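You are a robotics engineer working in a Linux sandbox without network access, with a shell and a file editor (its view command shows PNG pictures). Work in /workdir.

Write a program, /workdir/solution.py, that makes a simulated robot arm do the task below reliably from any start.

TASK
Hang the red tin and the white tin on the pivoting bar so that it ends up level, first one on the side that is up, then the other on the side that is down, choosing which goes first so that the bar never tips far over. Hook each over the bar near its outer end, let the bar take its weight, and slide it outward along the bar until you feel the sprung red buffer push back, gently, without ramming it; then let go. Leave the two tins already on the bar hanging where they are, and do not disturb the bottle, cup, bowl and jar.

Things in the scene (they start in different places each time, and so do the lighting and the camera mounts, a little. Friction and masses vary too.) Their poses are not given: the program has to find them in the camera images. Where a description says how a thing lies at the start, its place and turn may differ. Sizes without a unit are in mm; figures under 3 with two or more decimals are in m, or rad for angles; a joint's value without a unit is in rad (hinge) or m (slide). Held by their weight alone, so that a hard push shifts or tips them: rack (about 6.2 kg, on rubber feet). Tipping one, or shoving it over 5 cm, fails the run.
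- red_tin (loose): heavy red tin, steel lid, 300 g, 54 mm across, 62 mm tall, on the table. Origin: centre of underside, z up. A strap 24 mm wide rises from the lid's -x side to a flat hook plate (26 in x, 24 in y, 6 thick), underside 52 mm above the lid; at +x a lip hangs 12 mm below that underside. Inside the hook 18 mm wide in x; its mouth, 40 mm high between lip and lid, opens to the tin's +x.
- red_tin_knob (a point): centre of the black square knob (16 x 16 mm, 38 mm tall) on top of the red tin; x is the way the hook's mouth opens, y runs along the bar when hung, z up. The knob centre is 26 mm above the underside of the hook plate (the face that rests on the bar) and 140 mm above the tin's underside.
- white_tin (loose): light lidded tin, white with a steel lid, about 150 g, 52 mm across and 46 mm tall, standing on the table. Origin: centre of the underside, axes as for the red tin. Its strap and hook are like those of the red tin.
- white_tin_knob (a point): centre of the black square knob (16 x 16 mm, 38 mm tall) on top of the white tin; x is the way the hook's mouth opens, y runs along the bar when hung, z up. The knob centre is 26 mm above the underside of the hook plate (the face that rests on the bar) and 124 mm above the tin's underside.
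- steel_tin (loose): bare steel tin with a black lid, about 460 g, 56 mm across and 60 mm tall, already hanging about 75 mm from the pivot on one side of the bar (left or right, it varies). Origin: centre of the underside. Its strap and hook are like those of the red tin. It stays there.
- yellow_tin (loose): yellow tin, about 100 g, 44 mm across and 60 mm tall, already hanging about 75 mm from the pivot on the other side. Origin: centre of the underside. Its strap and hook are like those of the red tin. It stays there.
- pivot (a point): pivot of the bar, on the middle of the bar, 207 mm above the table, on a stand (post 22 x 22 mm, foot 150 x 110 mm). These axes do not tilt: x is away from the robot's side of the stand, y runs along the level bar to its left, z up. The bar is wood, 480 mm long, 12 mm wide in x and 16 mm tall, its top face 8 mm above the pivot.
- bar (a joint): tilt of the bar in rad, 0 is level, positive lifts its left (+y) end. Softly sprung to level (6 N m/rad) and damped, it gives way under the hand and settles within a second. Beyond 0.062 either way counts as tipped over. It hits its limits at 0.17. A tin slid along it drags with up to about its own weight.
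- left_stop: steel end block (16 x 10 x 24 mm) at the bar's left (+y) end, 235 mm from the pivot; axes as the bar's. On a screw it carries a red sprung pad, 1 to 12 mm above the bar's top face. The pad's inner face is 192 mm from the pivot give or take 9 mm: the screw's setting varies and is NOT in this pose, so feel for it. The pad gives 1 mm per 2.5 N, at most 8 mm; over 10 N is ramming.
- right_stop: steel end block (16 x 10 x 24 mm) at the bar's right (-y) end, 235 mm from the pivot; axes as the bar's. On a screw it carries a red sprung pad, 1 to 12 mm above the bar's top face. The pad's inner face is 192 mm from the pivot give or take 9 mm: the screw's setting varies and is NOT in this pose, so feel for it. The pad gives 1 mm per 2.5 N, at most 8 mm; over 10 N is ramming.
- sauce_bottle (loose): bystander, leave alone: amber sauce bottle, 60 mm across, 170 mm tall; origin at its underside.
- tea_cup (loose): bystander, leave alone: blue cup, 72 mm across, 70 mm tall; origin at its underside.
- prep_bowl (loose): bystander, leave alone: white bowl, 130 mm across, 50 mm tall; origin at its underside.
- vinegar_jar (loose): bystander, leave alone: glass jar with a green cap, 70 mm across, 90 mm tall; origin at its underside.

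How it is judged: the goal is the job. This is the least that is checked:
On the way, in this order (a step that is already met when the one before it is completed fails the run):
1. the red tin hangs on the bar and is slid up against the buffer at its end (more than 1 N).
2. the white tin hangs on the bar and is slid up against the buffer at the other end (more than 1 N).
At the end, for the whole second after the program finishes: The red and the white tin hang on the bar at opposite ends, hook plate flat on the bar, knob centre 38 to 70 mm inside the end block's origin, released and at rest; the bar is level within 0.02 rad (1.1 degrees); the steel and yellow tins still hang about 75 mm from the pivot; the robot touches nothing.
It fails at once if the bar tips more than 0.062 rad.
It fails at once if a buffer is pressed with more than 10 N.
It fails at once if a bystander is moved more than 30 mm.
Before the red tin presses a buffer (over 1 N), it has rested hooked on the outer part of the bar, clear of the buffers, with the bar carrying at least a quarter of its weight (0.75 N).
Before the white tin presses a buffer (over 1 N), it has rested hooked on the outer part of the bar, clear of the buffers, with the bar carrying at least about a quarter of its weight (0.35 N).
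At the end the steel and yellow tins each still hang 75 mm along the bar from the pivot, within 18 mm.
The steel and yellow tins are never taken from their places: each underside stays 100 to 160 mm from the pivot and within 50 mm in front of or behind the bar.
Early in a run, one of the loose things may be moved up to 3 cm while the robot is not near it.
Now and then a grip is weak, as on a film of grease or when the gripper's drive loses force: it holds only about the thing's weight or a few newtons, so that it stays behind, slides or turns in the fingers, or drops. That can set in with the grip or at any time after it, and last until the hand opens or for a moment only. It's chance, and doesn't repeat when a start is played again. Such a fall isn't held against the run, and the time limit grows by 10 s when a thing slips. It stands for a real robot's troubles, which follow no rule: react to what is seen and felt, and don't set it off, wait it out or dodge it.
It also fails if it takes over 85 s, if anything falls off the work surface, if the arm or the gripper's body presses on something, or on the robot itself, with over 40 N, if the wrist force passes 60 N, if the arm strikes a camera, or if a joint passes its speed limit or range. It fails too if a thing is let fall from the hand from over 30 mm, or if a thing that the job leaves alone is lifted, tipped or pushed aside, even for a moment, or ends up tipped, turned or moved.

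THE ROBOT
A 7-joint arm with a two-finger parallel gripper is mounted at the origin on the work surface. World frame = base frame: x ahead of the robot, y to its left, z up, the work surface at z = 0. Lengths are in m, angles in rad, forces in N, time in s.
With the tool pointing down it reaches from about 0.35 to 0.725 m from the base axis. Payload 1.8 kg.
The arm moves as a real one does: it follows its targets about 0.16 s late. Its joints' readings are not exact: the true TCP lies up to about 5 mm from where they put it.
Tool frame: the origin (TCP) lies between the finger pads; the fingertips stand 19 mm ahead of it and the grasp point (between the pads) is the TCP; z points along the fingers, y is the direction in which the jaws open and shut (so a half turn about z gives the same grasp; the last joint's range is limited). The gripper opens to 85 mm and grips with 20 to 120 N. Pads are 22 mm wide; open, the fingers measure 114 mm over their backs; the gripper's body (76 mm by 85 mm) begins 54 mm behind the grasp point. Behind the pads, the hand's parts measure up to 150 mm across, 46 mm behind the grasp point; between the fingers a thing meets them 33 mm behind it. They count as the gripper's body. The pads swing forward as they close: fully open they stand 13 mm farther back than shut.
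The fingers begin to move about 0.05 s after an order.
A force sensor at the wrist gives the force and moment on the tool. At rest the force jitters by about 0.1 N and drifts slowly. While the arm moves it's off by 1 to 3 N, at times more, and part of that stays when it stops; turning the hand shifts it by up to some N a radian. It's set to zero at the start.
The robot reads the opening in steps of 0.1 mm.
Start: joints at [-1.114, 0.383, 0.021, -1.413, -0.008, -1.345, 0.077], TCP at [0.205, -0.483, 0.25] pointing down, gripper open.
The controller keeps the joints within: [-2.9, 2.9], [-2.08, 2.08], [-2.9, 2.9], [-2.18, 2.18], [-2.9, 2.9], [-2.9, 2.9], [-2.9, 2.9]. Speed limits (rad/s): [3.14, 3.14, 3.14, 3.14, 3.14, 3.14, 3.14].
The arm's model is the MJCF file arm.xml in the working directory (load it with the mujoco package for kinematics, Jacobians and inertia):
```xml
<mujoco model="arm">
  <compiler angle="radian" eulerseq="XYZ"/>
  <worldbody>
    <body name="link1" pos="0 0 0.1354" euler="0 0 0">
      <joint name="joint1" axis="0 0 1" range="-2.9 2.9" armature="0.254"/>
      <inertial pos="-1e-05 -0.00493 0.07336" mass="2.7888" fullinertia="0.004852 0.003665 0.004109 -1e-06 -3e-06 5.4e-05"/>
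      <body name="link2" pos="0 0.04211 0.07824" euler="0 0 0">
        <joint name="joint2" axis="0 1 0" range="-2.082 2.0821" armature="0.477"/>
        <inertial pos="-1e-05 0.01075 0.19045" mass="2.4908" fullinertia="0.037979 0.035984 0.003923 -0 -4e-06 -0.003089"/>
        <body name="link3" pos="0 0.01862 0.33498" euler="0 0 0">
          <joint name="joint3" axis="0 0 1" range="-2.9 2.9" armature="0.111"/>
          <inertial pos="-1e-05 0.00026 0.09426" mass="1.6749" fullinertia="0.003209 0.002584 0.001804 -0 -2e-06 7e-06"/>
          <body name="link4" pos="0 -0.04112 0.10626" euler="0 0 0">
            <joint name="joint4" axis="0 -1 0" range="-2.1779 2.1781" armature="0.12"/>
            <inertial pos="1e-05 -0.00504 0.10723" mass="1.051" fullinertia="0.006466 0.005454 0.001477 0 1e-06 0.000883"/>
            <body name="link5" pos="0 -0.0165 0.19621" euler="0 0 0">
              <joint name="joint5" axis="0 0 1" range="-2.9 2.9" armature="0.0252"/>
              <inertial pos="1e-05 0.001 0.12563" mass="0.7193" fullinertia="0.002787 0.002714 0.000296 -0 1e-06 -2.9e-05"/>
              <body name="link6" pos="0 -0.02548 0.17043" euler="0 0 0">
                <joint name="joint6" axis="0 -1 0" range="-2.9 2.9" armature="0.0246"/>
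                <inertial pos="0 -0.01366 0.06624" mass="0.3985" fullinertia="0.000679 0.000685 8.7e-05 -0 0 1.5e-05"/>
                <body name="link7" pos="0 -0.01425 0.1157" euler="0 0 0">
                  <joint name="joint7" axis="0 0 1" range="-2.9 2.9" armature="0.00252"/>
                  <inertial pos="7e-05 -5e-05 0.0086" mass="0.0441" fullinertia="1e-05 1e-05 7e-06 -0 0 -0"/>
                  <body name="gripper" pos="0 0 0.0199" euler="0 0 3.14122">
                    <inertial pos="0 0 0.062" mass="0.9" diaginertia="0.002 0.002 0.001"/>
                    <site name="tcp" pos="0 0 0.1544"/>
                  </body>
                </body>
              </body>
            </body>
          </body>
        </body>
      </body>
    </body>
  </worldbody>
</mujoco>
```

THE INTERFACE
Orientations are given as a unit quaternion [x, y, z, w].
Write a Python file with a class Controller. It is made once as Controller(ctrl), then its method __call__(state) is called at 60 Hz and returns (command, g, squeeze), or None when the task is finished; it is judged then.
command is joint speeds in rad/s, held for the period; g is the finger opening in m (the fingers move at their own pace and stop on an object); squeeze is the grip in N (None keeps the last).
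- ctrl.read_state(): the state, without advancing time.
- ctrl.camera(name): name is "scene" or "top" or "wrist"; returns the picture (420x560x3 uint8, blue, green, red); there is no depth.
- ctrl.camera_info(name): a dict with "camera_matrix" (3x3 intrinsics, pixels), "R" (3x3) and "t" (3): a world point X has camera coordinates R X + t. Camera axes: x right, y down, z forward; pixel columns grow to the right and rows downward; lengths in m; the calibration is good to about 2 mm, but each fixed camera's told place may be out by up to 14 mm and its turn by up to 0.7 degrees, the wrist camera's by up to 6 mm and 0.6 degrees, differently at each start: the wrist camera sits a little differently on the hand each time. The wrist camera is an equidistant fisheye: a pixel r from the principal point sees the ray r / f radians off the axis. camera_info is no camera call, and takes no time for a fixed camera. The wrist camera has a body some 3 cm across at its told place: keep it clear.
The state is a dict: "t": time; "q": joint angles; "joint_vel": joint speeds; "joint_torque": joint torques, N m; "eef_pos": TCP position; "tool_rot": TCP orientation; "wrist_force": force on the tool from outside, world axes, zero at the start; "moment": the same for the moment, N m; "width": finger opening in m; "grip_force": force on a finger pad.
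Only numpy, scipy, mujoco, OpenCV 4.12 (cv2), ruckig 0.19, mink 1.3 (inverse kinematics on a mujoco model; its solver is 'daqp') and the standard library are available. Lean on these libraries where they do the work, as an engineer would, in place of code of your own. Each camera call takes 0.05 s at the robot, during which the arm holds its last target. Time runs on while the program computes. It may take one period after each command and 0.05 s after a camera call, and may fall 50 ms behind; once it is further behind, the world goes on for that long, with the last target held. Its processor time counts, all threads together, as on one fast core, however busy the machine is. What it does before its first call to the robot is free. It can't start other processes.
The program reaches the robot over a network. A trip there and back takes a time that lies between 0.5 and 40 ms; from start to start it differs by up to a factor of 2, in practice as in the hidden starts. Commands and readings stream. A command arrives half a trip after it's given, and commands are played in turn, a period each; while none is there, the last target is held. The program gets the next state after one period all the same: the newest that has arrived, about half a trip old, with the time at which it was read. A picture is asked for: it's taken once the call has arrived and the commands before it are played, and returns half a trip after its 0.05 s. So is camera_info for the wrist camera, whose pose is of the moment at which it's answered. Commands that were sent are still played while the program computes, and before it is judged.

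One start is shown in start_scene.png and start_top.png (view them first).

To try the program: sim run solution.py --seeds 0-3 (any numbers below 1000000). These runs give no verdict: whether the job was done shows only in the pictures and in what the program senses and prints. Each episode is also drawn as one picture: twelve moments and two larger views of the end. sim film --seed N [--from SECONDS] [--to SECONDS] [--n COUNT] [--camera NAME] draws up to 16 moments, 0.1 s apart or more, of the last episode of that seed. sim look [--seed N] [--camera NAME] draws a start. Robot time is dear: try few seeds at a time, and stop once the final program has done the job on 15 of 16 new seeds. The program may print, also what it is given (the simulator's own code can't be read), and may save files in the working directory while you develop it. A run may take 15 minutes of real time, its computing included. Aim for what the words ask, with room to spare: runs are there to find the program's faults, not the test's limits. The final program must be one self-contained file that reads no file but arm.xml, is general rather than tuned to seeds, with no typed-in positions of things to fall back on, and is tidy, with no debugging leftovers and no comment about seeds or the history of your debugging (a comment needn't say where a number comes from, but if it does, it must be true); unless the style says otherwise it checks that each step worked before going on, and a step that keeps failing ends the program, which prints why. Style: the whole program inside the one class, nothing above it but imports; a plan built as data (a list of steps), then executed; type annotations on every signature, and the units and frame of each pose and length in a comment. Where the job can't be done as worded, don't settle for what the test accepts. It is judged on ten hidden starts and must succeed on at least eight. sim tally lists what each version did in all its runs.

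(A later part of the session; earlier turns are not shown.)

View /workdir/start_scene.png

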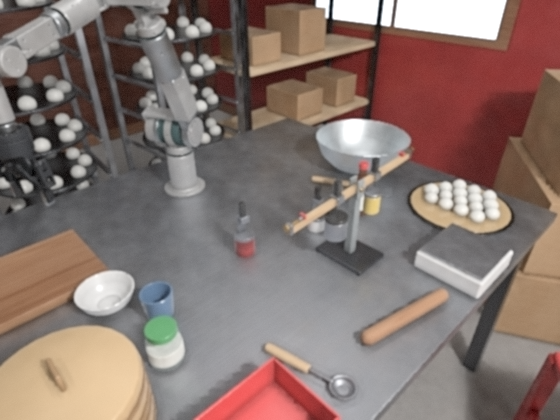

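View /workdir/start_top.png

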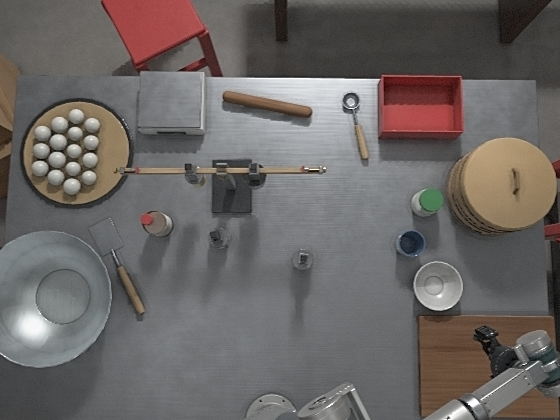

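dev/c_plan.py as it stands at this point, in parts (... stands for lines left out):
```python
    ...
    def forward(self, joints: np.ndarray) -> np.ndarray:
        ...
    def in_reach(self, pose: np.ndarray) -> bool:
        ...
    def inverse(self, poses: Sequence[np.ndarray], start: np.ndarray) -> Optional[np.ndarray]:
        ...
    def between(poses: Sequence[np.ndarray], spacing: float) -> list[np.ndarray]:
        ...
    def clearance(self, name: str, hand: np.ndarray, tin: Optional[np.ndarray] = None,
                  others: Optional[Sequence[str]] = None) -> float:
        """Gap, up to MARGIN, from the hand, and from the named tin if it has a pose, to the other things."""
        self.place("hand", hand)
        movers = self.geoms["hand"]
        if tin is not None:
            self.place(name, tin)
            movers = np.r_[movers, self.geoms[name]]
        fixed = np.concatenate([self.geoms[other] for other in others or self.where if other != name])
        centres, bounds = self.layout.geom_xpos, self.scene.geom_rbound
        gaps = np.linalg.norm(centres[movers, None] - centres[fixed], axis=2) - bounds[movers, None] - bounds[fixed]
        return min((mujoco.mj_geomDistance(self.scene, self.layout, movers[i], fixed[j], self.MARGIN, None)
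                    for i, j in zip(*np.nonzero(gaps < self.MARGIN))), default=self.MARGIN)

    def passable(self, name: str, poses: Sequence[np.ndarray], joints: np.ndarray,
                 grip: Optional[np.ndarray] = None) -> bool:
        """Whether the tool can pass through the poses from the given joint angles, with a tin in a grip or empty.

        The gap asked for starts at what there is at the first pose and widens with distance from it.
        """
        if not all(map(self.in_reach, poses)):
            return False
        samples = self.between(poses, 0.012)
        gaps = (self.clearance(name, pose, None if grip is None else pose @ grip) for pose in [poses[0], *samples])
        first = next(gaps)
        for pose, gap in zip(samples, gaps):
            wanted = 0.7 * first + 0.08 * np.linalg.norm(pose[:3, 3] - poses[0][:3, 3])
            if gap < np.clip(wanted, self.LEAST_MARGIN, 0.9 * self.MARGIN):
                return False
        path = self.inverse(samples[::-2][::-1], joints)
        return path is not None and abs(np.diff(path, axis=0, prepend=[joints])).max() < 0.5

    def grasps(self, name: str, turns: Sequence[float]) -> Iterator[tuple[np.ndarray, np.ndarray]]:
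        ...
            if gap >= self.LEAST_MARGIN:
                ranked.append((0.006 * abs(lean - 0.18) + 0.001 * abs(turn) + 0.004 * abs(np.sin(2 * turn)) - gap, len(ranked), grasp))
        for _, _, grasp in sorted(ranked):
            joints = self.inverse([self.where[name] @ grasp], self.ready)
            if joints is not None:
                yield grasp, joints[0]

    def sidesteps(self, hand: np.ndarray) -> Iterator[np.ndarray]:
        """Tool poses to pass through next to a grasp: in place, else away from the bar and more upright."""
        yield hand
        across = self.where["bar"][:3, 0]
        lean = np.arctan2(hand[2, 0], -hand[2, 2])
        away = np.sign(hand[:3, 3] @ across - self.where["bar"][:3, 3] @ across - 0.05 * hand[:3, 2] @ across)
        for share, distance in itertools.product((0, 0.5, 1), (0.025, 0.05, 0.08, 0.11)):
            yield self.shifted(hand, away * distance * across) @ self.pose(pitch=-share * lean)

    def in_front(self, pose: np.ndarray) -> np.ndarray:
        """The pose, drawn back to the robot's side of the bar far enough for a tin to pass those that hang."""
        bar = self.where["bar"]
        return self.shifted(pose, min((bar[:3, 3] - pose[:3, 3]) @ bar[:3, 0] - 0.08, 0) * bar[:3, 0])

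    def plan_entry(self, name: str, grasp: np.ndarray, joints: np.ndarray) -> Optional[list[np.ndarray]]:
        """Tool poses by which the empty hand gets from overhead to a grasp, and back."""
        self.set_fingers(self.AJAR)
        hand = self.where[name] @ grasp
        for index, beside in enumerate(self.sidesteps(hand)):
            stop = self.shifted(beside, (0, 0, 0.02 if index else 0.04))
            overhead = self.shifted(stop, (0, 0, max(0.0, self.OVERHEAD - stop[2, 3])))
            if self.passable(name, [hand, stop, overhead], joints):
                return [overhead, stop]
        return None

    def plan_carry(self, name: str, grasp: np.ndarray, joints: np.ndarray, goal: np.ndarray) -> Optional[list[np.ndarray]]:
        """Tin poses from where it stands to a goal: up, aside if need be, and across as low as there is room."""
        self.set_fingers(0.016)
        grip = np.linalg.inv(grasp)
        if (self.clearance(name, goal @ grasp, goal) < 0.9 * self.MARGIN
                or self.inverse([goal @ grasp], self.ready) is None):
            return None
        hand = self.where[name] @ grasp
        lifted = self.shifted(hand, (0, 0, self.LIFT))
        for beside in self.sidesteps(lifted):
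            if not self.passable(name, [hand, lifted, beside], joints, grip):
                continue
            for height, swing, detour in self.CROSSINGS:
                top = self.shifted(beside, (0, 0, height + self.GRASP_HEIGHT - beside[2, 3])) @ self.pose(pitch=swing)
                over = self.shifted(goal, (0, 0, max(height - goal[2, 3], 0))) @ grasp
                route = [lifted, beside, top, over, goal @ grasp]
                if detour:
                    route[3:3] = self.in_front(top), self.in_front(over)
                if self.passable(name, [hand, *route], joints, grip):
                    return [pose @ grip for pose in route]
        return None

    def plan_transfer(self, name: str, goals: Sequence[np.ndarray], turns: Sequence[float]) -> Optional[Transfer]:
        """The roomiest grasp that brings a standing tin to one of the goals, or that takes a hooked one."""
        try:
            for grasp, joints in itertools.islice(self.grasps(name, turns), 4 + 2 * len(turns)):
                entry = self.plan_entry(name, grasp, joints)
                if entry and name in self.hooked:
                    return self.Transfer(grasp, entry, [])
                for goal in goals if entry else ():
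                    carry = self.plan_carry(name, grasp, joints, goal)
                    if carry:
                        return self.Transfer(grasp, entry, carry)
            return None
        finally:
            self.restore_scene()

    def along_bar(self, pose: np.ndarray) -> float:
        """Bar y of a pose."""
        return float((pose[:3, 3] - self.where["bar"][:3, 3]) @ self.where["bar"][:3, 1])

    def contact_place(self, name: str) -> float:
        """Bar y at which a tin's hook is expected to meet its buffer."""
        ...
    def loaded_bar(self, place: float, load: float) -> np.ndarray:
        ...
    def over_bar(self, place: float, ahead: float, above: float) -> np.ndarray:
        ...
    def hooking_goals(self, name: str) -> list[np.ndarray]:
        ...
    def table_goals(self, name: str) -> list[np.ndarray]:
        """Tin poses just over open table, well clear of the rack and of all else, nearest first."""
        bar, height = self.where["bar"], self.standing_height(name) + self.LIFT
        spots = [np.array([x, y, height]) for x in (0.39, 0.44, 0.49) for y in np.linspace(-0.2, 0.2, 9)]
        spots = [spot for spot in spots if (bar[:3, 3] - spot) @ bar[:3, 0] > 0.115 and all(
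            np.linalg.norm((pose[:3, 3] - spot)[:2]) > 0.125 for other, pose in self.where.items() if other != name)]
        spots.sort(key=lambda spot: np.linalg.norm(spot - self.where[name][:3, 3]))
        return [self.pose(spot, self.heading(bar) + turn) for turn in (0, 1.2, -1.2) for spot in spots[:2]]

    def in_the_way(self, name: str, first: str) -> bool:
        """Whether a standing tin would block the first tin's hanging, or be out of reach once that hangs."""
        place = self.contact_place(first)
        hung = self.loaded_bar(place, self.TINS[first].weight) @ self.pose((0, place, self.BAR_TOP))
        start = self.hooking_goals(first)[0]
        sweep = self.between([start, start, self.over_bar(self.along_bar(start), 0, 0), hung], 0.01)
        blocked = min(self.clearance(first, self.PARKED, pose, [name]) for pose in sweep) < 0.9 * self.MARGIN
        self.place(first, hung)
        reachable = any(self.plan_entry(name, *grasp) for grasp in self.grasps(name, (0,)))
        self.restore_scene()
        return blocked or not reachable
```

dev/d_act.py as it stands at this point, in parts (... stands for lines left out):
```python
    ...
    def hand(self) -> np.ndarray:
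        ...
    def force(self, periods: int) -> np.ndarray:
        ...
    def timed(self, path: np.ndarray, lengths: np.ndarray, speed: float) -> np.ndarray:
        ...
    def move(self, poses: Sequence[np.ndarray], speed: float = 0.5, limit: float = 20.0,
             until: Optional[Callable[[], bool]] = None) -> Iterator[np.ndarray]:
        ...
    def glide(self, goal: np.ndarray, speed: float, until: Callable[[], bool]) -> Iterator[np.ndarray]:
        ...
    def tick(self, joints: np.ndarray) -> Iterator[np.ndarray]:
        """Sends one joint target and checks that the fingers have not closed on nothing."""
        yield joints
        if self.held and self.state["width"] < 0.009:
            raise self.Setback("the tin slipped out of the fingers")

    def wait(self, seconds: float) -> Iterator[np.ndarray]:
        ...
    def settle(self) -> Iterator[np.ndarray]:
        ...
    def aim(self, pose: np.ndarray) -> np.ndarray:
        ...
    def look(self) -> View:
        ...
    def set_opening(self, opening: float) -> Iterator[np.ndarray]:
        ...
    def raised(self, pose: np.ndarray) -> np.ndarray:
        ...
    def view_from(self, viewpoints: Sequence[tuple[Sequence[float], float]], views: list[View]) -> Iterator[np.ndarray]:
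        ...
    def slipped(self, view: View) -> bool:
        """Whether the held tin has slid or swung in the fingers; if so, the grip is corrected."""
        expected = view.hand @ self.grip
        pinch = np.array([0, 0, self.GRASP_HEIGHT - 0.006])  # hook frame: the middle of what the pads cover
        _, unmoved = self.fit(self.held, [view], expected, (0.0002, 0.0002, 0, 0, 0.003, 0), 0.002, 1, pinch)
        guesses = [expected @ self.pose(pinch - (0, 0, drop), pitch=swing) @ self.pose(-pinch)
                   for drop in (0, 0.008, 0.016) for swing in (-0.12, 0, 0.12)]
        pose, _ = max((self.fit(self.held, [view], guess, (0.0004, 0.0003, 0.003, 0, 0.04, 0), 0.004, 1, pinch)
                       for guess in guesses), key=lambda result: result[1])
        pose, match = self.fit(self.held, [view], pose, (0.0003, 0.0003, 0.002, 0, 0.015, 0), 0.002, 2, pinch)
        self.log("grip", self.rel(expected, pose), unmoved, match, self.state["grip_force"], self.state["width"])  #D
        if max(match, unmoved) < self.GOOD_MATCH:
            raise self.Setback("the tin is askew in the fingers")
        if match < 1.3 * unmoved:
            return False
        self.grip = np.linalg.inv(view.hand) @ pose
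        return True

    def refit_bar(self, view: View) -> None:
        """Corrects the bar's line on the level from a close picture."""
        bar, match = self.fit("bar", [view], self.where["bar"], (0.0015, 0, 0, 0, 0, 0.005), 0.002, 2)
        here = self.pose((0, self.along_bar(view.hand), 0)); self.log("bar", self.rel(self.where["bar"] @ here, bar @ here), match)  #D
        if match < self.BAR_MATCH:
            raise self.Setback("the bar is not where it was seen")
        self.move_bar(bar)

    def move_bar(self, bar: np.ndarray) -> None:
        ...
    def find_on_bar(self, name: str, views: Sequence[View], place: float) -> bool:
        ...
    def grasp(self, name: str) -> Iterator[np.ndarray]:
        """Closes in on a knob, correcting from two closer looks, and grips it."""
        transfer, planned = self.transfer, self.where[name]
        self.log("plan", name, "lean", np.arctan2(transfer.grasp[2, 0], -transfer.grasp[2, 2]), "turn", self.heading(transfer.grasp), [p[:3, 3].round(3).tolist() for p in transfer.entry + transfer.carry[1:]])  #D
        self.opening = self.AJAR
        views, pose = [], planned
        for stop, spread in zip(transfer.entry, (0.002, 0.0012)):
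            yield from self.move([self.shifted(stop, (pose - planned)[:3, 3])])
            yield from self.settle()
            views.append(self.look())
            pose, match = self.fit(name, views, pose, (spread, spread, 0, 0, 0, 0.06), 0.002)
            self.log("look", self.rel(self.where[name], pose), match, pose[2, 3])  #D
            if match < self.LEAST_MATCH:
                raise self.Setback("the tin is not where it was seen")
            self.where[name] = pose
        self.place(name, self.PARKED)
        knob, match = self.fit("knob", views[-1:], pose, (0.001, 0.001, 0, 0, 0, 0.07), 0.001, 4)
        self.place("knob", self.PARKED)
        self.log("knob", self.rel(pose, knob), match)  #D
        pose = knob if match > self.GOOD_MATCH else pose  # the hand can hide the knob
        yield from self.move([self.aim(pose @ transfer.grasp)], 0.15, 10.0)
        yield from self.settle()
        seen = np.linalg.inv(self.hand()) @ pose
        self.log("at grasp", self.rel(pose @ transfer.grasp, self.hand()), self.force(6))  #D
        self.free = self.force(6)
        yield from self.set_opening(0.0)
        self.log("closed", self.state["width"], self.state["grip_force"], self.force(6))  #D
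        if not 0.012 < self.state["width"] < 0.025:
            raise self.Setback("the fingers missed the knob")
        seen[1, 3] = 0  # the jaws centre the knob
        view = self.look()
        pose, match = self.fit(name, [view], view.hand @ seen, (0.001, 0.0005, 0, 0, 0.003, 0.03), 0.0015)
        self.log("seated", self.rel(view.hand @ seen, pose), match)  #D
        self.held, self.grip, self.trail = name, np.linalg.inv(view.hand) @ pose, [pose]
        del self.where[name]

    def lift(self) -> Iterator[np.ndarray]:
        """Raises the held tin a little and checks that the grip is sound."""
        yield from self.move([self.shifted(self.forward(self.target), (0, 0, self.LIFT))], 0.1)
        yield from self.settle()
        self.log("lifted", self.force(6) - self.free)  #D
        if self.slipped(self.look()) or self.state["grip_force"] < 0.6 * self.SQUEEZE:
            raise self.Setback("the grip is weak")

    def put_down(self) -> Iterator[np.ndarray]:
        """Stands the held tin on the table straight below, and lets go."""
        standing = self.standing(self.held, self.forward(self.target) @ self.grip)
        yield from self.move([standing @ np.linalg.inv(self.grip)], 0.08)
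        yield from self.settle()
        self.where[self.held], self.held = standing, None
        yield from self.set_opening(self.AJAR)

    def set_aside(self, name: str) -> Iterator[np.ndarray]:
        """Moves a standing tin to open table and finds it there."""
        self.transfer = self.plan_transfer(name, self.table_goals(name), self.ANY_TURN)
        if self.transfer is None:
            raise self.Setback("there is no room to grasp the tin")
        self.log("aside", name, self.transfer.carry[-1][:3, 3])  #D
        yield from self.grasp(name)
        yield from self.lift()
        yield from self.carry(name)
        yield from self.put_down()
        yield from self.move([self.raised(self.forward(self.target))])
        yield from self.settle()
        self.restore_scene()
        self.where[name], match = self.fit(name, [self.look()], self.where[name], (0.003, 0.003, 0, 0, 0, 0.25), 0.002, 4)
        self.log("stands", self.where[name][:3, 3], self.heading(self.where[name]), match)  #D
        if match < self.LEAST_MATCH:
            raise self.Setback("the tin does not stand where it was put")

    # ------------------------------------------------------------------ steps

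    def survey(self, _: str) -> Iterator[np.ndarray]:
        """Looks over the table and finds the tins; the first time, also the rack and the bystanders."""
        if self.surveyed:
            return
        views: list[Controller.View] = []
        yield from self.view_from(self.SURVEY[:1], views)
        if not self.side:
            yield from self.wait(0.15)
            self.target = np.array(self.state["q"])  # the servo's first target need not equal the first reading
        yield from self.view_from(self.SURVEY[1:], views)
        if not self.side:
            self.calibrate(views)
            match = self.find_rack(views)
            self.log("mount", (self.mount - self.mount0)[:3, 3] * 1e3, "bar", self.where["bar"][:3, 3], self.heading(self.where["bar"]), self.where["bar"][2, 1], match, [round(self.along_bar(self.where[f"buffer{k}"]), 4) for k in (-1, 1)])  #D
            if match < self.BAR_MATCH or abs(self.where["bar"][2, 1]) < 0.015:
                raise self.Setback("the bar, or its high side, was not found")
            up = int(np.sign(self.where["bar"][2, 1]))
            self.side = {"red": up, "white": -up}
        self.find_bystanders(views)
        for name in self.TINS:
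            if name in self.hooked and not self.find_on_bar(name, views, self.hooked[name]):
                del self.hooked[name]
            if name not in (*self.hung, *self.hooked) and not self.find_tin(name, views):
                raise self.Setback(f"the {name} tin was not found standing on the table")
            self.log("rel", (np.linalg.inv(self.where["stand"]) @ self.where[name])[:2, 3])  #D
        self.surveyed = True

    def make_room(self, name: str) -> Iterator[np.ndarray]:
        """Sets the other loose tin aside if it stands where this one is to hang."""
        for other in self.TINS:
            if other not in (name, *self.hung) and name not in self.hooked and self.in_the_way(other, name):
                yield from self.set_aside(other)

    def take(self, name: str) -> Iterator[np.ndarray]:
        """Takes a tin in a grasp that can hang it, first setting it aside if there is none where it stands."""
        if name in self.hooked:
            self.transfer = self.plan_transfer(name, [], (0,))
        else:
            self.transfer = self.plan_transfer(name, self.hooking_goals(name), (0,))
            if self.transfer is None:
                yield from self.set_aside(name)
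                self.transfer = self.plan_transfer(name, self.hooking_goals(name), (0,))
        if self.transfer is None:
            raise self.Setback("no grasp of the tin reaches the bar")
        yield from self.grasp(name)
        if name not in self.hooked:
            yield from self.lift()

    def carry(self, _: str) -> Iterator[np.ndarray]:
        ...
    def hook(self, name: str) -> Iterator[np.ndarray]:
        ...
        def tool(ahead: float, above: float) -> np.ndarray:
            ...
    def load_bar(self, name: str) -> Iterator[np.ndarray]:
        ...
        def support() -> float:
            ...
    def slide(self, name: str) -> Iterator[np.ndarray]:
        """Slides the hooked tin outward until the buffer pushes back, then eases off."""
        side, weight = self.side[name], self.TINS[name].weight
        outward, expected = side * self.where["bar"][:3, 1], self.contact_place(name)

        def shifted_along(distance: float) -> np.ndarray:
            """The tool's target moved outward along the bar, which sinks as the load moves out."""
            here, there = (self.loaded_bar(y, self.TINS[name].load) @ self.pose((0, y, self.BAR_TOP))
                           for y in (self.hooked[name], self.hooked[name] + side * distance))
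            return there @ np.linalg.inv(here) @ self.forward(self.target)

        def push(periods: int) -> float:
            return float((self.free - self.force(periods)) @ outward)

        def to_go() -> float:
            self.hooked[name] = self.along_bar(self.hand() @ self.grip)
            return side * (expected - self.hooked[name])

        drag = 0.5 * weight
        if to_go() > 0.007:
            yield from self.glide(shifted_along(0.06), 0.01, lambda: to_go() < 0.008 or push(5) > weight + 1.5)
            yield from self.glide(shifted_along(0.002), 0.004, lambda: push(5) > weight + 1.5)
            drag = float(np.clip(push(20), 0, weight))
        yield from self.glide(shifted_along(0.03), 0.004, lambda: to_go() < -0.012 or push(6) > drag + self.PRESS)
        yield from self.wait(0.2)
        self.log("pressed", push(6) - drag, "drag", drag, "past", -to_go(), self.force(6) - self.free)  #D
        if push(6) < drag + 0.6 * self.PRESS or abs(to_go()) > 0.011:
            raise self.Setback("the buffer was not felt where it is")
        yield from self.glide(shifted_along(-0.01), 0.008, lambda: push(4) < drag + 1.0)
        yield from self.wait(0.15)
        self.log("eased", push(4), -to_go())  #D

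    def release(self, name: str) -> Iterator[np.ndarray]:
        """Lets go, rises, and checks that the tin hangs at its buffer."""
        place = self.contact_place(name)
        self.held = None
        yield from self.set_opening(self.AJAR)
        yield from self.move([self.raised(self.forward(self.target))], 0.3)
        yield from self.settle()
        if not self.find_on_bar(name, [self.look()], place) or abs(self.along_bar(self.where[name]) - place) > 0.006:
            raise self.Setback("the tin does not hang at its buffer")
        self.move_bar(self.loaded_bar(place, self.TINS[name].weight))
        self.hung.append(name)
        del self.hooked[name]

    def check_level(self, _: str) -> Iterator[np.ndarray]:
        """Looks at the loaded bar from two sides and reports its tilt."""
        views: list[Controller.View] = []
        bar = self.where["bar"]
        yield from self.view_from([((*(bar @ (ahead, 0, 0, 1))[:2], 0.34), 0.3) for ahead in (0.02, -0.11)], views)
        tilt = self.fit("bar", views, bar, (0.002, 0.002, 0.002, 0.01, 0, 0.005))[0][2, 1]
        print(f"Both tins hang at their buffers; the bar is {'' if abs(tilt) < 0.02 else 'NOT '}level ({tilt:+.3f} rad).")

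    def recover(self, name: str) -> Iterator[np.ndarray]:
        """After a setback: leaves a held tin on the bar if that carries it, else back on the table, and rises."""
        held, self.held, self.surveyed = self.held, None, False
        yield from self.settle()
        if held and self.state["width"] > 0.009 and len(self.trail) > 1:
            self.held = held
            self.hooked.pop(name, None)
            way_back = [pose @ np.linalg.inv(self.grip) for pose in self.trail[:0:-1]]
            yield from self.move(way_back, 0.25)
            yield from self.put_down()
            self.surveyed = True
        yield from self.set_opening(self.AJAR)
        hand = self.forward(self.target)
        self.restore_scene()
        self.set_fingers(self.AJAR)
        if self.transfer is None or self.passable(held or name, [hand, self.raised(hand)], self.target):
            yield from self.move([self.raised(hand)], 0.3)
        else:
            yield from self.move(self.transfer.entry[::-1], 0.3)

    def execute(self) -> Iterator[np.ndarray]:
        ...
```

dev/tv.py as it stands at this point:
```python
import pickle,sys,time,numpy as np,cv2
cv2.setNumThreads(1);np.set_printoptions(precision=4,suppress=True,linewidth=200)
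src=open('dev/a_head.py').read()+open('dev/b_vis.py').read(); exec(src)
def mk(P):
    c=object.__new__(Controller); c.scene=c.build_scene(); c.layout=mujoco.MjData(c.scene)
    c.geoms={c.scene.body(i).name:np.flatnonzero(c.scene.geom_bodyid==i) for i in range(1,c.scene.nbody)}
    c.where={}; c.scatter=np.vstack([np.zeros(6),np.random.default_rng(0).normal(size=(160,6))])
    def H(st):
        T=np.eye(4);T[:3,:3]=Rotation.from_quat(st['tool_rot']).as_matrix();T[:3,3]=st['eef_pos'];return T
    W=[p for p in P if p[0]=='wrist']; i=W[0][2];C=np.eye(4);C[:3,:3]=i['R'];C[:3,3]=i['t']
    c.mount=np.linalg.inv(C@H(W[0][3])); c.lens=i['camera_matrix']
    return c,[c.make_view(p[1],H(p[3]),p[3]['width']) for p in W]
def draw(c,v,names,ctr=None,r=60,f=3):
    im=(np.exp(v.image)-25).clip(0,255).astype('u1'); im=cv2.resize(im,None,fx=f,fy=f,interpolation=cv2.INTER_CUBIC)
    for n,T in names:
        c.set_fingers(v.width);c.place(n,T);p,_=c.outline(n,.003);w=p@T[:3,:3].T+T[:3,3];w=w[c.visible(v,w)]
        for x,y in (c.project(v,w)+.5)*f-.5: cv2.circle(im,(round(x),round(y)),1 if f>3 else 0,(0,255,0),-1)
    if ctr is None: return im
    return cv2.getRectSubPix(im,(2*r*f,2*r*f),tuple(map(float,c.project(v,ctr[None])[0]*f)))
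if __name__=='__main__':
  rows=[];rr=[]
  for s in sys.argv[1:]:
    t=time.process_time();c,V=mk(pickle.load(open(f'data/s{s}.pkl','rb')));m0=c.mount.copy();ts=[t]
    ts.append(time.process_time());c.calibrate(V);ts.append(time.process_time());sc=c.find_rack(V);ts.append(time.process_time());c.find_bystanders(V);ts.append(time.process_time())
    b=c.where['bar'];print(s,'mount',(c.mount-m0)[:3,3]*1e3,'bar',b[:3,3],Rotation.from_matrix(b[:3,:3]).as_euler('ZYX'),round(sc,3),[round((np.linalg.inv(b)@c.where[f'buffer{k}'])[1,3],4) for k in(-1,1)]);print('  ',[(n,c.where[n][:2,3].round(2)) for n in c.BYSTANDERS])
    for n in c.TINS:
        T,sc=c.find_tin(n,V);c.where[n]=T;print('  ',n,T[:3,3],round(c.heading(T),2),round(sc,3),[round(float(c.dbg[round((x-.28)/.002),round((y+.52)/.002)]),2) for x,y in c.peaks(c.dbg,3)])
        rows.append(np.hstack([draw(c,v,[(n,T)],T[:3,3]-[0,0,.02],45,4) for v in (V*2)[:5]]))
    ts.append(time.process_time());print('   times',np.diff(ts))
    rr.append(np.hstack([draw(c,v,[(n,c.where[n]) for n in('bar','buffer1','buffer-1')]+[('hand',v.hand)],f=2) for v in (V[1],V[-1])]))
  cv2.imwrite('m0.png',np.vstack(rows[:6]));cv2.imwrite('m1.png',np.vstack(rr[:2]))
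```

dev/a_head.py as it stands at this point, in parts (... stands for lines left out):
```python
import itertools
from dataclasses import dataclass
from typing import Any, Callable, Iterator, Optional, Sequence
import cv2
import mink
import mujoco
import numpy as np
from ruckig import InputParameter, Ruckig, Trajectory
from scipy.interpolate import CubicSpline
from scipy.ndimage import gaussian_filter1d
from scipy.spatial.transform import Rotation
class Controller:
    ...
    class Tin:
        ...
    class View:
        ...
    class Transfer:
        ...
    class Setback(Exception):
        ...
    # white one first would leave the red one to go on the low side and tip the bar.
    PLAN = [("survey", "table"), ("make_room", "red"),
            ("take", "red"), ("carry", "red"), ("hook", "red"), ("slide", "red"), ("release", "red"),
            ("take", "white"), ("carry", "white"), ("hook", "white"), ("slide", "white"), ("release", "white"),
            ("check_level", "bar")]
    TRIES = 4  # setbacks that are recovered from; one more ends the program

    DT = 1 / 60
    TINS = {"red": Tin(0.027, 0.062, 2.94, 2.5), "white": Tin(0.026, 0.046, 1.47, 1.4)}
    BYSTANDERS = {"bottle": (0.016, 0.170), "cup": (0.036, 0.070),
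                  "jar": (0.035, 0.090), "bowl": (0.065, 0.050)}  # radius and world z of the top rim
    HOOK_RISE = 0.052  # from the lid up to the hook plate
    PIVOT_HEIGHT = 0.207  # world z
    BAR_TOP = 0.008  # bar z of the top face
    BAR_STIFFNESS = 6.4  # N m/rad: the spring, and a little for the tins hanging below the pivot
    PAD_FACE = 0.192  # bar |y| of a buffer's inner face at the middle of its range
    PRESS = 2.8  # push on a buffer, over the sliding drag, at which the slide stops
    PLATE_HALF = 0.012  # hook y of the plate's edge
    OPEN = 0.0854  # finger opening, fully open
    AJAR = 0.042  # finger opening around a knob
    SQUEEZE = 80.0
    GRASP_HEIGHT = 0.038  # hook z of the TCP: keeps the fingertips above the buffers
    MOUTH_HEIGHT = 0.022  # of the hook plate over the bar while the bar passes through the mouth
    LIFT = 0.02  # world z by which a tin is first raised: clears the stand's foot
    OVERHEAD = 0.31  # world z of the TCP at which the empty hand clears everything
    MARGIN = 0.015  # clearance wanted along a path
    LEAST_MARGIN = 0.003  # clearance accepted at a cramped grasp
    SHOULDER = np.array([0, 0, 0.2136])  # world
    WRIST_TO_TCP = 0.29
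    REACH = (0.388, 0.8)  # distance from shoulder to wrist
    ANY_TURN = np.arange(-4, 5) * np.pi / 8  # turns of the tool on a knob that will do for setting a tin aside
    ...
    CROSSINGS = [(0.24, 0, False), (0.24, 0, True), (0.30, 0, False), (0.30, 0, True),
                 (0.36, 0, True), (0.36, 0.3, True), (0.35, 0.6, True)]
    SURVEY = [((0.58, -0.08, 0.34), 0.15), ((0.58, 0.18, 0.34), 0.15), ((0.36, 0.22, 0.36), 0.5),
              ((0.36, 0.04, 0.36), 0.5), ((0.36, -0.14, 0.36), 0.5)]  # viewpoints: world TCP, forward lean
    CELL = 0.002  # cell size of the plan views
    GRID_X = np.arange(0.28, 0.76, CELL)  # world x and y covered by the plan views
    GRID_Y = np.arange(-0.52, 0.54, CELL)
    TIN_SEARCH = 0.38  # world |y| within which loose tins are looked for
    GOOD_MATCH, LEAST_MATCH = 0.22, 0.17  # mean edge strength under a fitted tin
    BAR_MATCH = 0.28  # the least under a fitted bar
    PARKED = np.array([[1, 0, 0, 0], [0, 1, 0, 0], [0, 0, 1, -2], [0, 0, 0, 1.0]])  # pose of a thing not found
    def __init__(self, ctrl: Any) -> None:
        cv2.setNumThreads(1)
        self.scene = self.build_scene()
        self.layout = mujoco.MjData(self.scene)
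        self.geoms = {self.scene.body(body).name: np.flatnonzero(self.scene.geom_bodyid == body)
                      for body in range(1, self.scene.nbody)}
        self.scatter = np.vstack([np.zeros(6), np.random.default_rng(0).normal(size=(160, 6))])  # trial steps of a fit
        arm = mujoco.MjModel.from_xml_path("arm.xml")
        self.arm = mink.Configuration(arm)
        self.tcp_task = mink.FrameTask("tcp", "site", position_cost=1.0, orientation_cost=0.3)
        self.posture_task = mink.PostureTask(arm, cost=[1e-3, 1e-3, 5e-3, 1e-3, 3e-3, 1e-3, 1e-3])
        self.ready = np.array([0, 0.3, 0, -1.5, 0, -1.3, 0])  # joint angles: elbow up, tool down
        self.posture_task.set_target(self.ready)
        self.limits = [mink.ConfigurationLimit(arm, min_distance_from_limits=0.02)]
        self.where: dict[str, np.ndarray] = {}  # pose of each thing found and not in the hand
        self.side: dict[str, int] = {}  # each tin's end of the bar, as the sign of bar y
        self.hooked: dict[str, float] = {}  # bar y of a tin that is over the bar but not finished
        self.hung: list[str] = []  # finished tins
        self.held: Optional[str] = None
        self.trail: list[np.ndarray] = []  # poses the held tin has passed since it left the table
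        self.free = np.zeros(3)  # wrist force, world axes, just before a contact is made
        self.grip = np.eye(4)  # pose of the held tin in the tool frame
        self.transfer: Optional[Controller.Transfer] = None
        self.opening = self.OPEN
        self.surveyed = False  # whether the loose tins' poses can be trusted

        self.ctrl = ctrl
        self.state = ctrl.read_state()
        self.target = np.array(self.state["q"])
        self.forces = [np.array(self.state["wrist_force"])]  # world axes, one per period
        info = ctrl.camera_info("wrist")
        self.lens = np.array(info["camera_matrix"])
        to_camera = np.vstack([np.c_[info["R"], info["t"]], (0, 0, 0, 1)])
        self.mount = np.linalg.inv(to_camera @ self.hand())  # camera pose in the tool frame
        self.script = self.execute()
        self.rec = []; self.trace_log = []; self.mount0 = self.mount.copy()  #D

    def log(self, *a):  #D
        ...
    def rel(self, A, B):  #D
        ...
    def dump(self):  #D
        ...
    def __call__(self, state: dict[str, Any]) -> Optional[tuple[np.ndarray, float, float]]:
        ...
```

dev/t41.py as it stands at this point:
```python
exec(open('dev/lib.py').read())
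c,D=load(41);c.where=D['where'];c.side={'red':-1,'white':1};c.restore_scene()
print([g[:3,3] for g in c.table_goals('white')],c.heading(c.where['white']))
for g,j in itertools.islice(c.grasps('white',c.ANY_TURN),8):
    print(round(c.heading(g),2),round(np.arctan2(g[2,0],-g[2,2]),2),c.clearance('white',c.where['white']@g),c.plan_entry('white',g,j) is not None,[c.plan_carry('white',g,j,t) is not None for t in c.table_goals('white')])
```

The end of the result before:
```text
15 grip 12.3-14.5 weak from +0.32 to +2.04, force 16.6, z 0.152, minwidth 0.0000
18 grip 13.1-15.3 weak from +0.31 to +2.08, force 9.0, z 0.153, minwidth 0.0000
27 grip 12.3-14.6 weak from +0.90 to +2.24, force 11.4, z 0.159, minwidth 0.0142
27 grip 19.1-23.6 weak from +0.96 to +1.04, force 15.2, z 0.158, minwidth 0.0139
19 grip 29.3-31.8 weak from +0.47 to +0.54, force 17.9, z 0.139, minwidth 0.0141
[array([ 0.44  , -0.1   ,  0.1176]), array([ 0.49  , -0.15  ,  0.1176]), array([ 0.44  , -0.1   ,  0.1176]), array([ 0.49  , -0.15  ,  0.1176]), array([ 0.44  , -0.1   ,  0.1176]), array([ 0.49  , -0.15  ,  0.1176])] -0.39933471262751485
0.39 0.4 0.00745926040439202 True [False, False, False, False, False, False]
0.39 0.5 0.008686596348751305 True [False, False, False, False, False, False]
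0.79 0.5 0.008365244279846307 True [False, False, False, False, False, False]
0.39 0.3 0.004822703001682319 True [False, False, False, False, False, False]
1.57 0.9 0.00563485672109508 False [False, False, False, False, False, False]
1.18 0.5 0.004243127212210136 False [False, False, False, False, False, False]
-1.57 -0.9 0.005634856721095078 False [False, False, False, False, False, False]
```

```bash
cd /workdir; python - <<'E'
def rep(a,b,n=1):
    global s
    assert s.count(a)==n,(a,s.count(a))
    s=s.replace(a,b)
s=open('dev/c_plan.py').read()
rep('''        fixed = np.concatenate([self.geoms[other] for other in others or self.where if other != name])
''','''        fixed = np.concatenate([self.geoms[other] for other in others or set(self.where) - {name}])
''')
rep('''        """Gap, up to MARGIN, from the hand, and from the named tin if it has a pose, to the other things."""''',
'''        """Gap, up to MARGIN, from the hand, and the named tin if a pose is given, to the others (by default all)."""''')
rep('''        gaps = (self.clearance(name, pose, None if grip is None else pose @ grip) for pose in [poses[0], *samples])
        first = next(gaps)
        for pose, gap in zip(samples, gaps):
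''','''        gaps = (self.clearance(name, pose, None if grip is None else pose @ grip) for pose in [poses[0], *samples])
        first = next(gaps)
        for pose, gap in zip(samples, gaps):
''')
a=s.index("    def sidesteps(");b=s.index("    def in_front(")
s=s[:a]+'''    def sidesteps(self, hand: np.ndarray, headings: Sequence[float]) -> Iterator[np.ndarray]:
        """Tool poses next to a grasp: in place, else shifted along a world heading, and more upright if need be."""
        yield hand
        lean = np.arctan2(hand[2, 0], -hand[2, 2])
        for share, heading, distance in itertools.product((0, 0.5, 1), headings, (0.025, 0.05, 0.08, 0.11)):
            offset = distance * np.array([np.cos(heading), np.sin(heading), 0])
            yield self.shifted(hand, offset) @ self.pose(pitch=-share * lean)

'''+s[b:]
rep('''        for index, beside in enumerate(self.sidesteps(hand)):
''','''        between_jaws = self.heading(hand) + (np.pi if hand[2, 0] > 0 else 0)  # to the side that the hand leans from
        for index, beside in enumerate(self.sidesteps(hand, [between_jaws])):
''')
a=s.index("    def plan_carry(");b=s.index("    def along_bar(")
s=s[:a]+'''    def plan_carry(self, name: str, grasp: np.ndarray, joints: np.ndarray,
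                   goals: Sequence[np.ndarray]) -> Optional[list[np.ndarray]]:
        """Tin poses from where it stands to one of the goals: up, aside if need be, and across as low as can be."""
        self.set_fingers(0.016)
        bar, grip, hand = self.where["bar"], np.linalg.inv(grasp), self.where[name] @ grasp
        goals = [goal for goal in goals if self.clearance(name, goal @ grasp, goal) > 0.9 * self.MARGIN
                 and self.inverse([goal @ grasp], self.ready) is not None][:2]
        lifted = self.shifted(hand, (0, 0, self.LIFT))
        beyond = (hand[:3, 3] - 0.05 * hand[:3, 2] - bar[:3, 3]) @ bar[:3, 0] > 0
        away = self.heading(bar) + (0 if beyond else np.pi) + np.array([0, 0.8, -0.8, 1.4, -1.4])
        exits = (beside for beside in self.sidesteps(lifted, away) if self.passable(
            name, [hand, lifted, beside, self.shifted(beside, (0, 0, 0.06))], joints, grip))
        for beside in itertools.islice(exits, 8 if goals else 0):
            for goal, (height, swing, detour) in itertools.product(goals, self.CROSSINGS):
                top = self.shifted(beside, (0, 0, height + self.GRASP_HEIGHT - beside[2, 3])) @ self.pose(pitch=swing)
                over = self.shifted(goal, (0, 0, max(height - goal[2, 3], 0))) @ grasp
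                route = [lifted, beside, top, over, goal @ grasp]
                if detour:
                    route[3:3] = self.in_front(top), self.in_front(over)
                if self.passable(name, [hand, *route], joints, grip):
                    return [pose @ grip for pose in route]
        return None

    def plan_transfer(self, name: str, goals: Sequence[np.ndarray], turns: Sequence[float]) -> Optional[Transfer]:
        """The roomiest grasp that brings a standing tin to one of the goals, or that takes a hooked one."""
        try:
            for grasp, joints in itertools.islice(self.grasps(name, turns), 4 + 2 * len(turns)):
                entry = self.plan_entry(name, grasp, joints)
                if entry and name in self.hooked:
                    return self.Transfer(grasp, entry, [])
                carry = entry and self.plan_carry(name, grasp, joints, goals)
                if carry:
                    return self.Transfer(grasp, entry, carry)
            return None
        finally:
            self.restore_scene()

'''+s[b:]
rep('''        start = self.hooking_goals(first)[0]
        sweep = self.between([start, start, self.over_bar(self.along_bar(start), 0, 0), hung], 0.01)
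        blocked = min(self.clearance(first, self.PARKED, pose, [name]) for pose in sweep) < 0.9 * self.MARGIN
''','''        start = self.hooking_goals(first)[0]
        sweep = self.between([start, start, self.over_bar(self.along_bar(start), 0, self.MOUTH_HEIGHT), hung], 0.01)
        blocked = min(self.clearance(first, self.PARKED, pose, [name]) for pose in sweep) < 0.9 * self.MARGIN
''')
rep("np.linalg.norm((pose[:3, 3] - spot)[:2]) > 0.125 for other, pose in self.where.items() if other != name)]",
    "np.linalg.norm((pose[:3, 3] - spot)[:2]) > 0.12 for other, pose in self.where.items() if other != name)]")
rep("for spot in spots[:2]]","for spot in spots[:3]]")
open('dev/c_plan.py','w').write(s)

s=open('dev/d_act.py').read()
rep('''        yield joints
        if self.held and self.state["width"] < 0.009:
''','''        yield joints
        self.weakened |= bool(self.held) and self.state["grip_force"] < 0.6 * self.SQUEEZE
        if self.held and self.state["width"] < 0.009:
''')
rep('''        if match < 1.3 * unmoved:
            return False
''','''        if match < 1.3 * unmoved and not self.weakened:
            return False
        self.weakened = False
''')
rep('''        """Whether the held tin has slid or swung in the fingers; if so, the grip is corrected."""''','''        """Whether the grip gave way, or the tin is seen to have slid or swung in it; if so, it is measured anew."""''')
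rep('''        """Corrects the bar's line on the level from a close picture."""
        bar, match = self.fit("bar", [view], self.where["bar"], (0.0015, 0, 0, 0, 0, 0.005), 0.002, 2)
        here = self.pose((0, self.along_bar(view.hand), 0)); self.log("bar", self.rel(self.where["bar"] @ here, bar @ here), match)  #D
''','''        """Shifts the bar across its length to where a close picture shows the part next to the hand."""
        bar, near = self.where["bar"], (0, self.along_bar(view.hand), 0)
        seen, match = self.fit("bar", [view], bar, (0.002, 0, 0, 0, 0, 0.005), 0.002, 3, near)
        self.log("bar", self.rel(bar @ self.pose(near), seen @ self.pose(near)), match)  #D
''')
rep('''        self.move_bar(bar)

    def move_bar''','''        self.move_bar(self.shifted(bar, ((seen - bar) @ (*near, 1))[:3]))

    def move_bar''')
rep('''        pose = knob if match > self.GOOD_MATCH else pose  # the hand can hide the knob
''','''        sight = knob[:3, 3] - (views[-1].hand @ self.mount)[:3, 3]
        if match > self.LEAST_MATCH and -sight[2] > 0.87 * np.linalg.norm(sight):  # its top shows its turn best
            pose = knob
''')
rep('''        self.held, self.grip, self.trail = name, np.linalg.inv(view.hand) @ pose, [pose]
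''','''        self.held, self.grip, self.weakened = name, np.linalg.inv(view.hand) @ pose, False
        self.trail = [] if name in self.hooked else [pose]
''')
rep('''(0, 0, self.LIFT))], 0.1)
''','''(0, 0, self.LIFT))], 0.1,
                             until=lambda: self.weakened)
''')
rep('''self.slipped(self.look()) or self.state["grip_force"] < 0.6 * self.SQUEEZE:''','''self.slipped(self.look()):''')
rep('''        yield from self.move([standing @ np.linalg.inv(self.grip)], 0.08)
        yield from self.settle()
        self.where[self.held], self.held = standing, None
''','''        tool, touch = standing @ np.linalg.inv(self.grip), self.force(6)[2] + self.TINS[self.held].weight + 1.0
        yield from self.move([self.shifted(tool, (0, 0, -0.004))], 0.025, until=lambda: self.force(3)[2] > touch)
        yield from self.wait(0.2)
        self.where[self.held], self.held = standing, None
''')
rep('''        """Stands the held tin on the table straight below, and lets go."""''','''        """Lowers the held tin straight down until the table takes its weight, and lets go."""''')
rep('''    def set_aside(self, name: str) -> Iterator[np.ndarray]:
        """Moves a standing tin to open table and finds it there."""
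        self.transfer = self.plan_transfer(name, self.table_goals(name), self.ANY_TURN)
        if self.transfer is None:
''','''    def set_aside(self, name: str, neighbours: Sequence[str] = ()) -> Iterator[np.ndarray]:
        """Moves a standing tin to open table and finds it there; if it is hemmed in, the neighbours go first."""
        self.transfer = self.plan_transfer(name, self.table_goals(name), self.ANY_TURN)
        if self.transfer is None and neighbours:
            yield from self.set_aside(neighbours[0])
            yield from self.set_aside(name, neighbours[1:])
            return
        if self.transfer is None:
''')
rep('''        for other in self.TINS:
            if other not in (name, *self.hung) and name not in self.hooked and self.in_the_way(other, name):
                yield from self.set_aside(other)
''','''        for other in self.other_loose_tins(name):
            if name not in self.hooked and self.in_the_way(other, name):
                yield from self.set_aside(other, [name])
''')
rep("                yield from self.set_aside(name)\n","                yield from self.set_aside(name, self.other_loose_tins(name))\n")
rep('''    # ------------------------------------------------------------------ steps
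''','''    def other_loose_tins(self, name: str) -> list[str]:
        """The tins, besides this one, that are still to be hung."""
        return [other for other in self.TINS if other not in (name, *self.hung)]

    # ------------------------------------------------------------------ steps
''')
rep("0.01, lambda: to_go() < 0.008 or","0.011, lambda: to_go() < 0.0075 or")
rep("shifted_along(0.002), 0.004,","shifted_along(0.002), 0.005,")
rep("shifted_along(0.03), 0.004,","shifted_along(0.03), 0.005,")
rep('''        views: list[Controller.View] = []
        bar = self.where["bar"]
''','''        if self.state["t"] > self.TIME_LIMIT - 6:
            print("Both tins hang at their buffers; no time is left to measure the bar's tilt.")
            return
        views: list[Controller.View] = []
        bar = self.where["bar"]
''')
a=s.index("        held, self.held, self.surveyed =");b=s.index("        yield from self.set_opening(self.AJAR)\n        hand = ")
s=s[:a]+'''        held, self.held, self.surveyed = self.held, None, False
        yield from self.settle()
        if held and self.trail:
            self.held = held
            try:
                yield from self.wait(self.DT)
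                self.hooked.pop(held, None)
                yield from self.move([pose @ np.linalg.inv(self.grip) for pose in self.trail[:0:-1]], 0.25)
                yield from self.put_down()
            except self.Setback:
                self.where[held] = self.standing(held, self.hand() @ self.grip)
            self.held = None
            self.surveyed = (self.hand() @ self.grip)[2, 3] < self.standing_height(held) + 1.5 * self.LIFT
'''+s[b:]
open('dev/d_act.py','w').write(s)
s=open('dev/a_head.py').read()
rep("    DT = 1 / 60\n","    DT = 1 / 60\n    TIME_LIMIT = 85.0\n")
rep("        self.trail: list","        self.weakened = False  # whether the pads' force has dipped since the grip was last measured\n        self.trail: list")
open('dev/a_head.py','w').write(s)
E
cat > dev/t41.py <<'E'
exec(open('dev/lib.py').read())
for s in (41,27,11,30,29,39,15,19):
  c,D=load(s);c.where=dict(D['rec'][5][4]);up=int(np.sign(c.where['bar'][2,1]));c.side={'red':up,'white':-up};c.restore_scene()
  t=time.process_time();print(s,'inway',c.in_the_way('white','red'),round(time.process_time()-t,2))
  for n in('red','white'):
    for k,g,tu in(('direct',c.hooking_goals(n),(0,)),('aside',c.table_goals(n),c.ANY_TURN)):
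      t=time.process_time();r=c.plan_transfer(n,g,tu);print('   ',n,k,round(time.process_time()-t,2),r and (round(c.heading(r.grasp),2),round(np.arctan2(r.grasp[2,0],-r.grasp[2,2]),2),[p[:3,3].round(2).tolist() for p in r.entry+r.carry[1:]]))
E
OMP_NUM_THREADS=1 python dev/t41.py | cut -c1-250;  OMP_NUM_THREADS=1 python dev/tp.py near 150 | sort -k12 -g | awk '$12<-0.022||$12>0.022||/Count/'
```

```text
41 inway True 0.01
    red direct 0.03 None
    red aside 0.04 (0.0, np.float64(0.2), [[0.48, 0.02, 0.31], [0.48, 0.02, 0.19], [0.48, 0.02, 0.13], [0.48, 0.02, 0.24], [0.44, 0.05, 0.24], [0.44, 0.05, 0.13]])
    white direct 0.0 None
    white aside 0.06 (0.79, np.float64(0.4), [[0.55, -0.0, 0.31], [0.55, -0.0, 0.18], [0.54, -0.02, 0.12], [0.54, -0.02, 0.24], [0.49, -0.1, 0.24], [0.49, -0.1, 0.12]])
27 inway True 0.01
    red direct 0.02 None
    red aside 0.09 (-1.57, np.float64(0.7), [[0.57, 0.2, 0.31], [0.57, 0.2, 0.18], [0.53, 0.18, 0.14], [0.53, 0.18, 0.24], [0.44, 0.15, 0.24], [0.44, 0.15, 0.14]])
    white direct 0.03 (0.0, np.float64(0.4), [[0.49, 0.03, 0.31], [0.49, 0.03, 0.18], [0.49, 0.03, 0.12], [0.49, 0.03, 0.24], [0.49, 0.03, 0.24], [0.48, -0.25, 0.24], [0.51, -0.25, 0.24], [0.51, -0.25, 0.23]])
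    white aside 0.06 (0.0, np.float64(0.4), [[0.49, 0.03, 0.31], [0.49, 0.03, 0.18], [0.49, 0.03, 0.12], [0.49, 0.03, 0.24], [0.44, 0.05, 0.24], [0.44, 0.05, 0.12]])
11 inway False 0.01
    red direct 0.7 (-0.0, np.float64(-0.5), [[0.58, 0.1, 0.31], [0.58, 0.1, 0.17], [0.58, 0.09, 0.13], [0.59, 0.09, 0.36], [0.45, 0.11, 0.36], [0.4, -0.23, 0.36], [0.43, -0.23, 0.36], [0.43, -0.23, 0.24]])
    red aside 0.06 (-0.0, np.float64(-0.6), [[0.58, 0.1, 0.31], [0.58, 0.1, 0.17], [0.58, 0.09, 0.13], [0.61, 0.09, 0.35], [0.46, 0.11, 0.35], [0.39, 0.1, 0.35], [0.39, 0.1, 0.35], [0.39, 0.1, 0.13]])
    white direct 0.02 (0.0, np.float64(0.2), [[0.39, -0.18, 0.31], [0.39, -0.18, 0.18], [0.39, -0.18, 0.12], [0.39, -0.18, 0.24], [0.39, -0.18, 0.24], [0.44, 0.1, 0.24], [0.47, 0.09, 0.24], [0.47, 0.09, 0.23]])
    white aside 0.04 (0.0, np.float64(0.2), [[0.39, -0.18, 0.31], [0.39, -0.18, 0.18], [0.39, -0.18, 0.12], [0.39, -0.18, 0.24], [0.39, -0.0, 0.24], [0.39, -0.0, 0.12]])
30 inway False 0.01
    red direct 0.03 None
    red aside 0.13 (-0.39, np.float64(-0.5), [[0.64, -0.16, 0.31], [0.64, -0.16, 0.17], [0.63, -0.15, 0.13], [0.64, -0.15, 0.36], [0.51, -0.16, 0.36], [0.44, -0.15, 0.36], [0.44, -0.15, 0.36], [0.44, -0.15, 0.14]])
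    white direct 0.03 (0.0, np.float64(0.2), [[0.4, 0.19, 0.31], [0.4, 0.19, 0.18], [0.4, 0.19, 0.12], [0.4, 0.19, 0.24], [0.51, 0.14, 0.24], [0.51, 0.14, 0.23]])
    white aside 0.07 (0.0, np.float64(0.2), [[0.4, 0.19, 0.31], [0.4, 0.19, 0.18], [0.4, 0.19, 0.12], [0.4, 0.19, 0.24], [0.39, 0.2, 0.24], [0.39, 0.2, 0.12]])
29 inway False 0.01
    red direct 0.04 (0.0, np.float64(-0.7), [[0.57, 0.2, 0.31], [0.57, 0.2, 0.18], [0.61, 0.2, 0.14], [0.62, 0.2, 0.36], [0.5, 0.21, 0.36], [0.47, 0.05, 0.36], [0.5, 0.05, 0.36], [0.5, 0.05, 0.24]])
    red aside 0.07 (-1.57, np.float64(0.2), [[0.55, 0.2, 0.31], [0.55, 0.2, 0.19], [0.55, 0.2, 0.14], [0.55, 0.2, 0.24], [0.44, 0.2, 0.24], [0.44, 0.2, 0.14]])
    white direct 0.03 (0.0, np.float64(0.3), [[0.46, -0.22, 0.31], [0.46, -0.22, 0.18], [0.46, -0.22, 0.12], [0.46, -0.22, 0.24], [0.48, -0.26, 0.24], [0.48, -0.26, 0.23]])
    white aside 0.06 (0.0, np.float64(0.3), [[0.46, -0.22, 0.31], [0.46, -0.22, 0.18], [0.46, -0.22, 0.12], [0.46, -0.22, 0.24], [0.39, -0.2, 0.24], [0.39, -0.2, 0.12]])
39 inway False 0.01
    red direct 0.04 (0.0, np.float64(-0.2), [[0.61, -0.16, 0.31], [0.61, -0.16, 0.19], [0.61, -0.16, 0.13], [0.62, -0.17, 0.36], [0.5, -0.16, 0.36], [0.49, -0.04, 0.36], [0.52, -0.04, 0.36], [0.52, -0.04, 0.24]])
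    red aside 0.06 (0.0, np.float64(-0.2), [[0.61, -0.16, 0.31], [0.61, -0.16, 0.19], [0.61, -0.16, 0.13], [0.62, -0.17, 0.36], [0.5, -0.16, 0.36], [0.44, -0.15, 0.36], [0.44, -0.15, 0.36], [0.44, -0.15, 0.13]])
    white direct 0.02 (0.0, np.float64(0.2), [[0.42, 0.15, 0.31], [0.42, 0.15, 0.18], [0.42, 0.15, 0.12], [0.42, 0.15, 0.24], [0.54, 0.29, 0.24], [0.54, 0.29, 0.23]])
    white aside 0.05 (0.0, np.float64(0.2), [[0.42, 0.15, 0.31], [0.42, 0.15, 0.18], [0.42, 0.15, 0.12], [0.42, 0.15, 0.24], [0.44, 0.15, 0.24], [0.44, 0.15, 0.12]])
15 inway False 0.01
    red direct 0.02 (0.0, np.float64(0.2), [[0.44, -0.08, 0.31], [0.44, -0.08, 0.19], [0.41, -0.08, 0.13], [0.41, -0.08, 0.24], [0.46, -0.07, 0.24], [0.46, -0.07, 0.24]])
    red aside 0.05 (0.0, np.float64(0.2), [[0.44, -0.08, 0.31], [0.44, -0.08, 0.19], [0.41, -0.08, 0.13], [0.41, -0.08, 0.24], [0.39, -0.0, 0.24], [0.39, -0.0, 0.13]])
    white direct 0.0 None
    white aside 0.13 (1.57, np.float64(0.7), [[0.44, -0.17, 0.31], [0.44, -0.17, 0.16], [0.42, -0.16, 0.12], [0.42, -0.16, 0.3], [0.39, 0.05, 0.3], [0.39, 0.05, 0.12]])
19 inway False 0.01
    red direct 0.05 (0.0, np.float64(0.4), [[0.47, -0.08, 0.31], [0.47, -0.08, 0.19], [0.44, -0.08, 0.14], [0.44, -0.08, 0.24], [0.46, -0.07, 0.25], [0.46, -0.07, 0.25]])
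    red aside 0.1 (0.0, np.float64(0.4), [[0.47, -0.08, 0.31], [0.47, -0.08, 0.19], [0.44, -0.08, 0.14], [0.44, -0.08, 0.24], [0.39, -0.05, 0.24], [0.39, -0.05, 0.14]])
    white direct 0.02 (0.0, np.float64(0.2), [[0.38, 0.24, 0.31], [0.38, 0.24, 0.18], [0.38, 0.24, 0.12], [0.38, 0.24, 0.24], [0.5, 0.25, 0.24], [0.5, 0.25, 0.23]])
    white aside 0.05 (0.0, np.float64(0.2), [[0.38, 0.24, 0.31], [0.38, 0.24, 0.18], [0.38, 0.24, 0.12], [0.38, 0.24, 0.24], [0.39, 0.2, 0.24], [0.39, 0.2, 0.12]])
Counter({'direct': 102, 'NONE': 29, 'aside': 19})
NONE white piv 0.65 -0.04 tin 0.61 0.08 yaw -0.35 rel -0.037 0.118 t 0.07 
aside white piv 0.53 0.11 tin 0.47 -0.10 yaw 0.54 rel -0.031 -0.217 t 0.07 lean 0.5 q -0.8 gap 0.013 z 0.24
NONE white piv 0.58 -0.02 tin 0.57 0.11 yaw -0.36 rel -0.029 0.123 t 0.19 
NONE white piv 0.61 0.03 tin 0.60 0.16 yaw 0.21 rel -0.028 0.128 t 0.19 
aside white piv 0.56 -0.07 tin 0.51 0.08 yaw 0.44 rel -0.028 0.148 t 0.07 lean 0.5 q -0.4 gap 0.009 z 0.24
aside red piv 0.65 0.03 tin 0.61 -0.18 yaw 0.49 rel -0.026 -0.213 t 0.64 lean 0.6 q -0.4 gap 0.014 z 0.24
NONE white piv 0.57 -0.07 tin 0.54 -0.19 yaw 0.47 rel -0.023 -0.116 t 0.04 
aside white piv 0.58 0.12 tin 0.60 -0.05 yaw 0.25 rel 0.023 -0.177 t 0.27 lean -0.6 q -0.4 gap 0.011 z 0.36
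aside red piv 0.54 0.00 tin 0.56 -0.19 yaw -0.35 rel 0.026 -0.196 t 0.44 lean -0.6 q 0.4 gap 0.015 z 0.36
NONE white piv 0.58 0.07 tin 0.61 0.21 yaw -0.60 rel 0.027 0.137 t 0.04 
aside red piv 0.51 -0.10 tin 0.55 0.08 yaw -0.31 rel 0.027 0.184 t 0.82 lean -0.7 q 0.0 gap 0.015 z 0.35
aside red piv 0.55 -0.00 tin 0.60 0.17 yaw 0.30 rel 0.034 0.175 t 0.11 lean -0.5 q -0.4 gap 0.015 z 0.35
aside white piv 0.56 0.06 tin 0.58 -0.14 yaw 0.17 rel 0.039 -0.197 t 0.43 lean -0.5 q -0.0 gap 0.014 z 0.35
direct red piv 0.50 0.05 tin 0.59 0.22 yaw 0.26 rel 0.071 0.174 t 0.52 lean -0.2 q 0.0 gap 0.015 z 0.36
```

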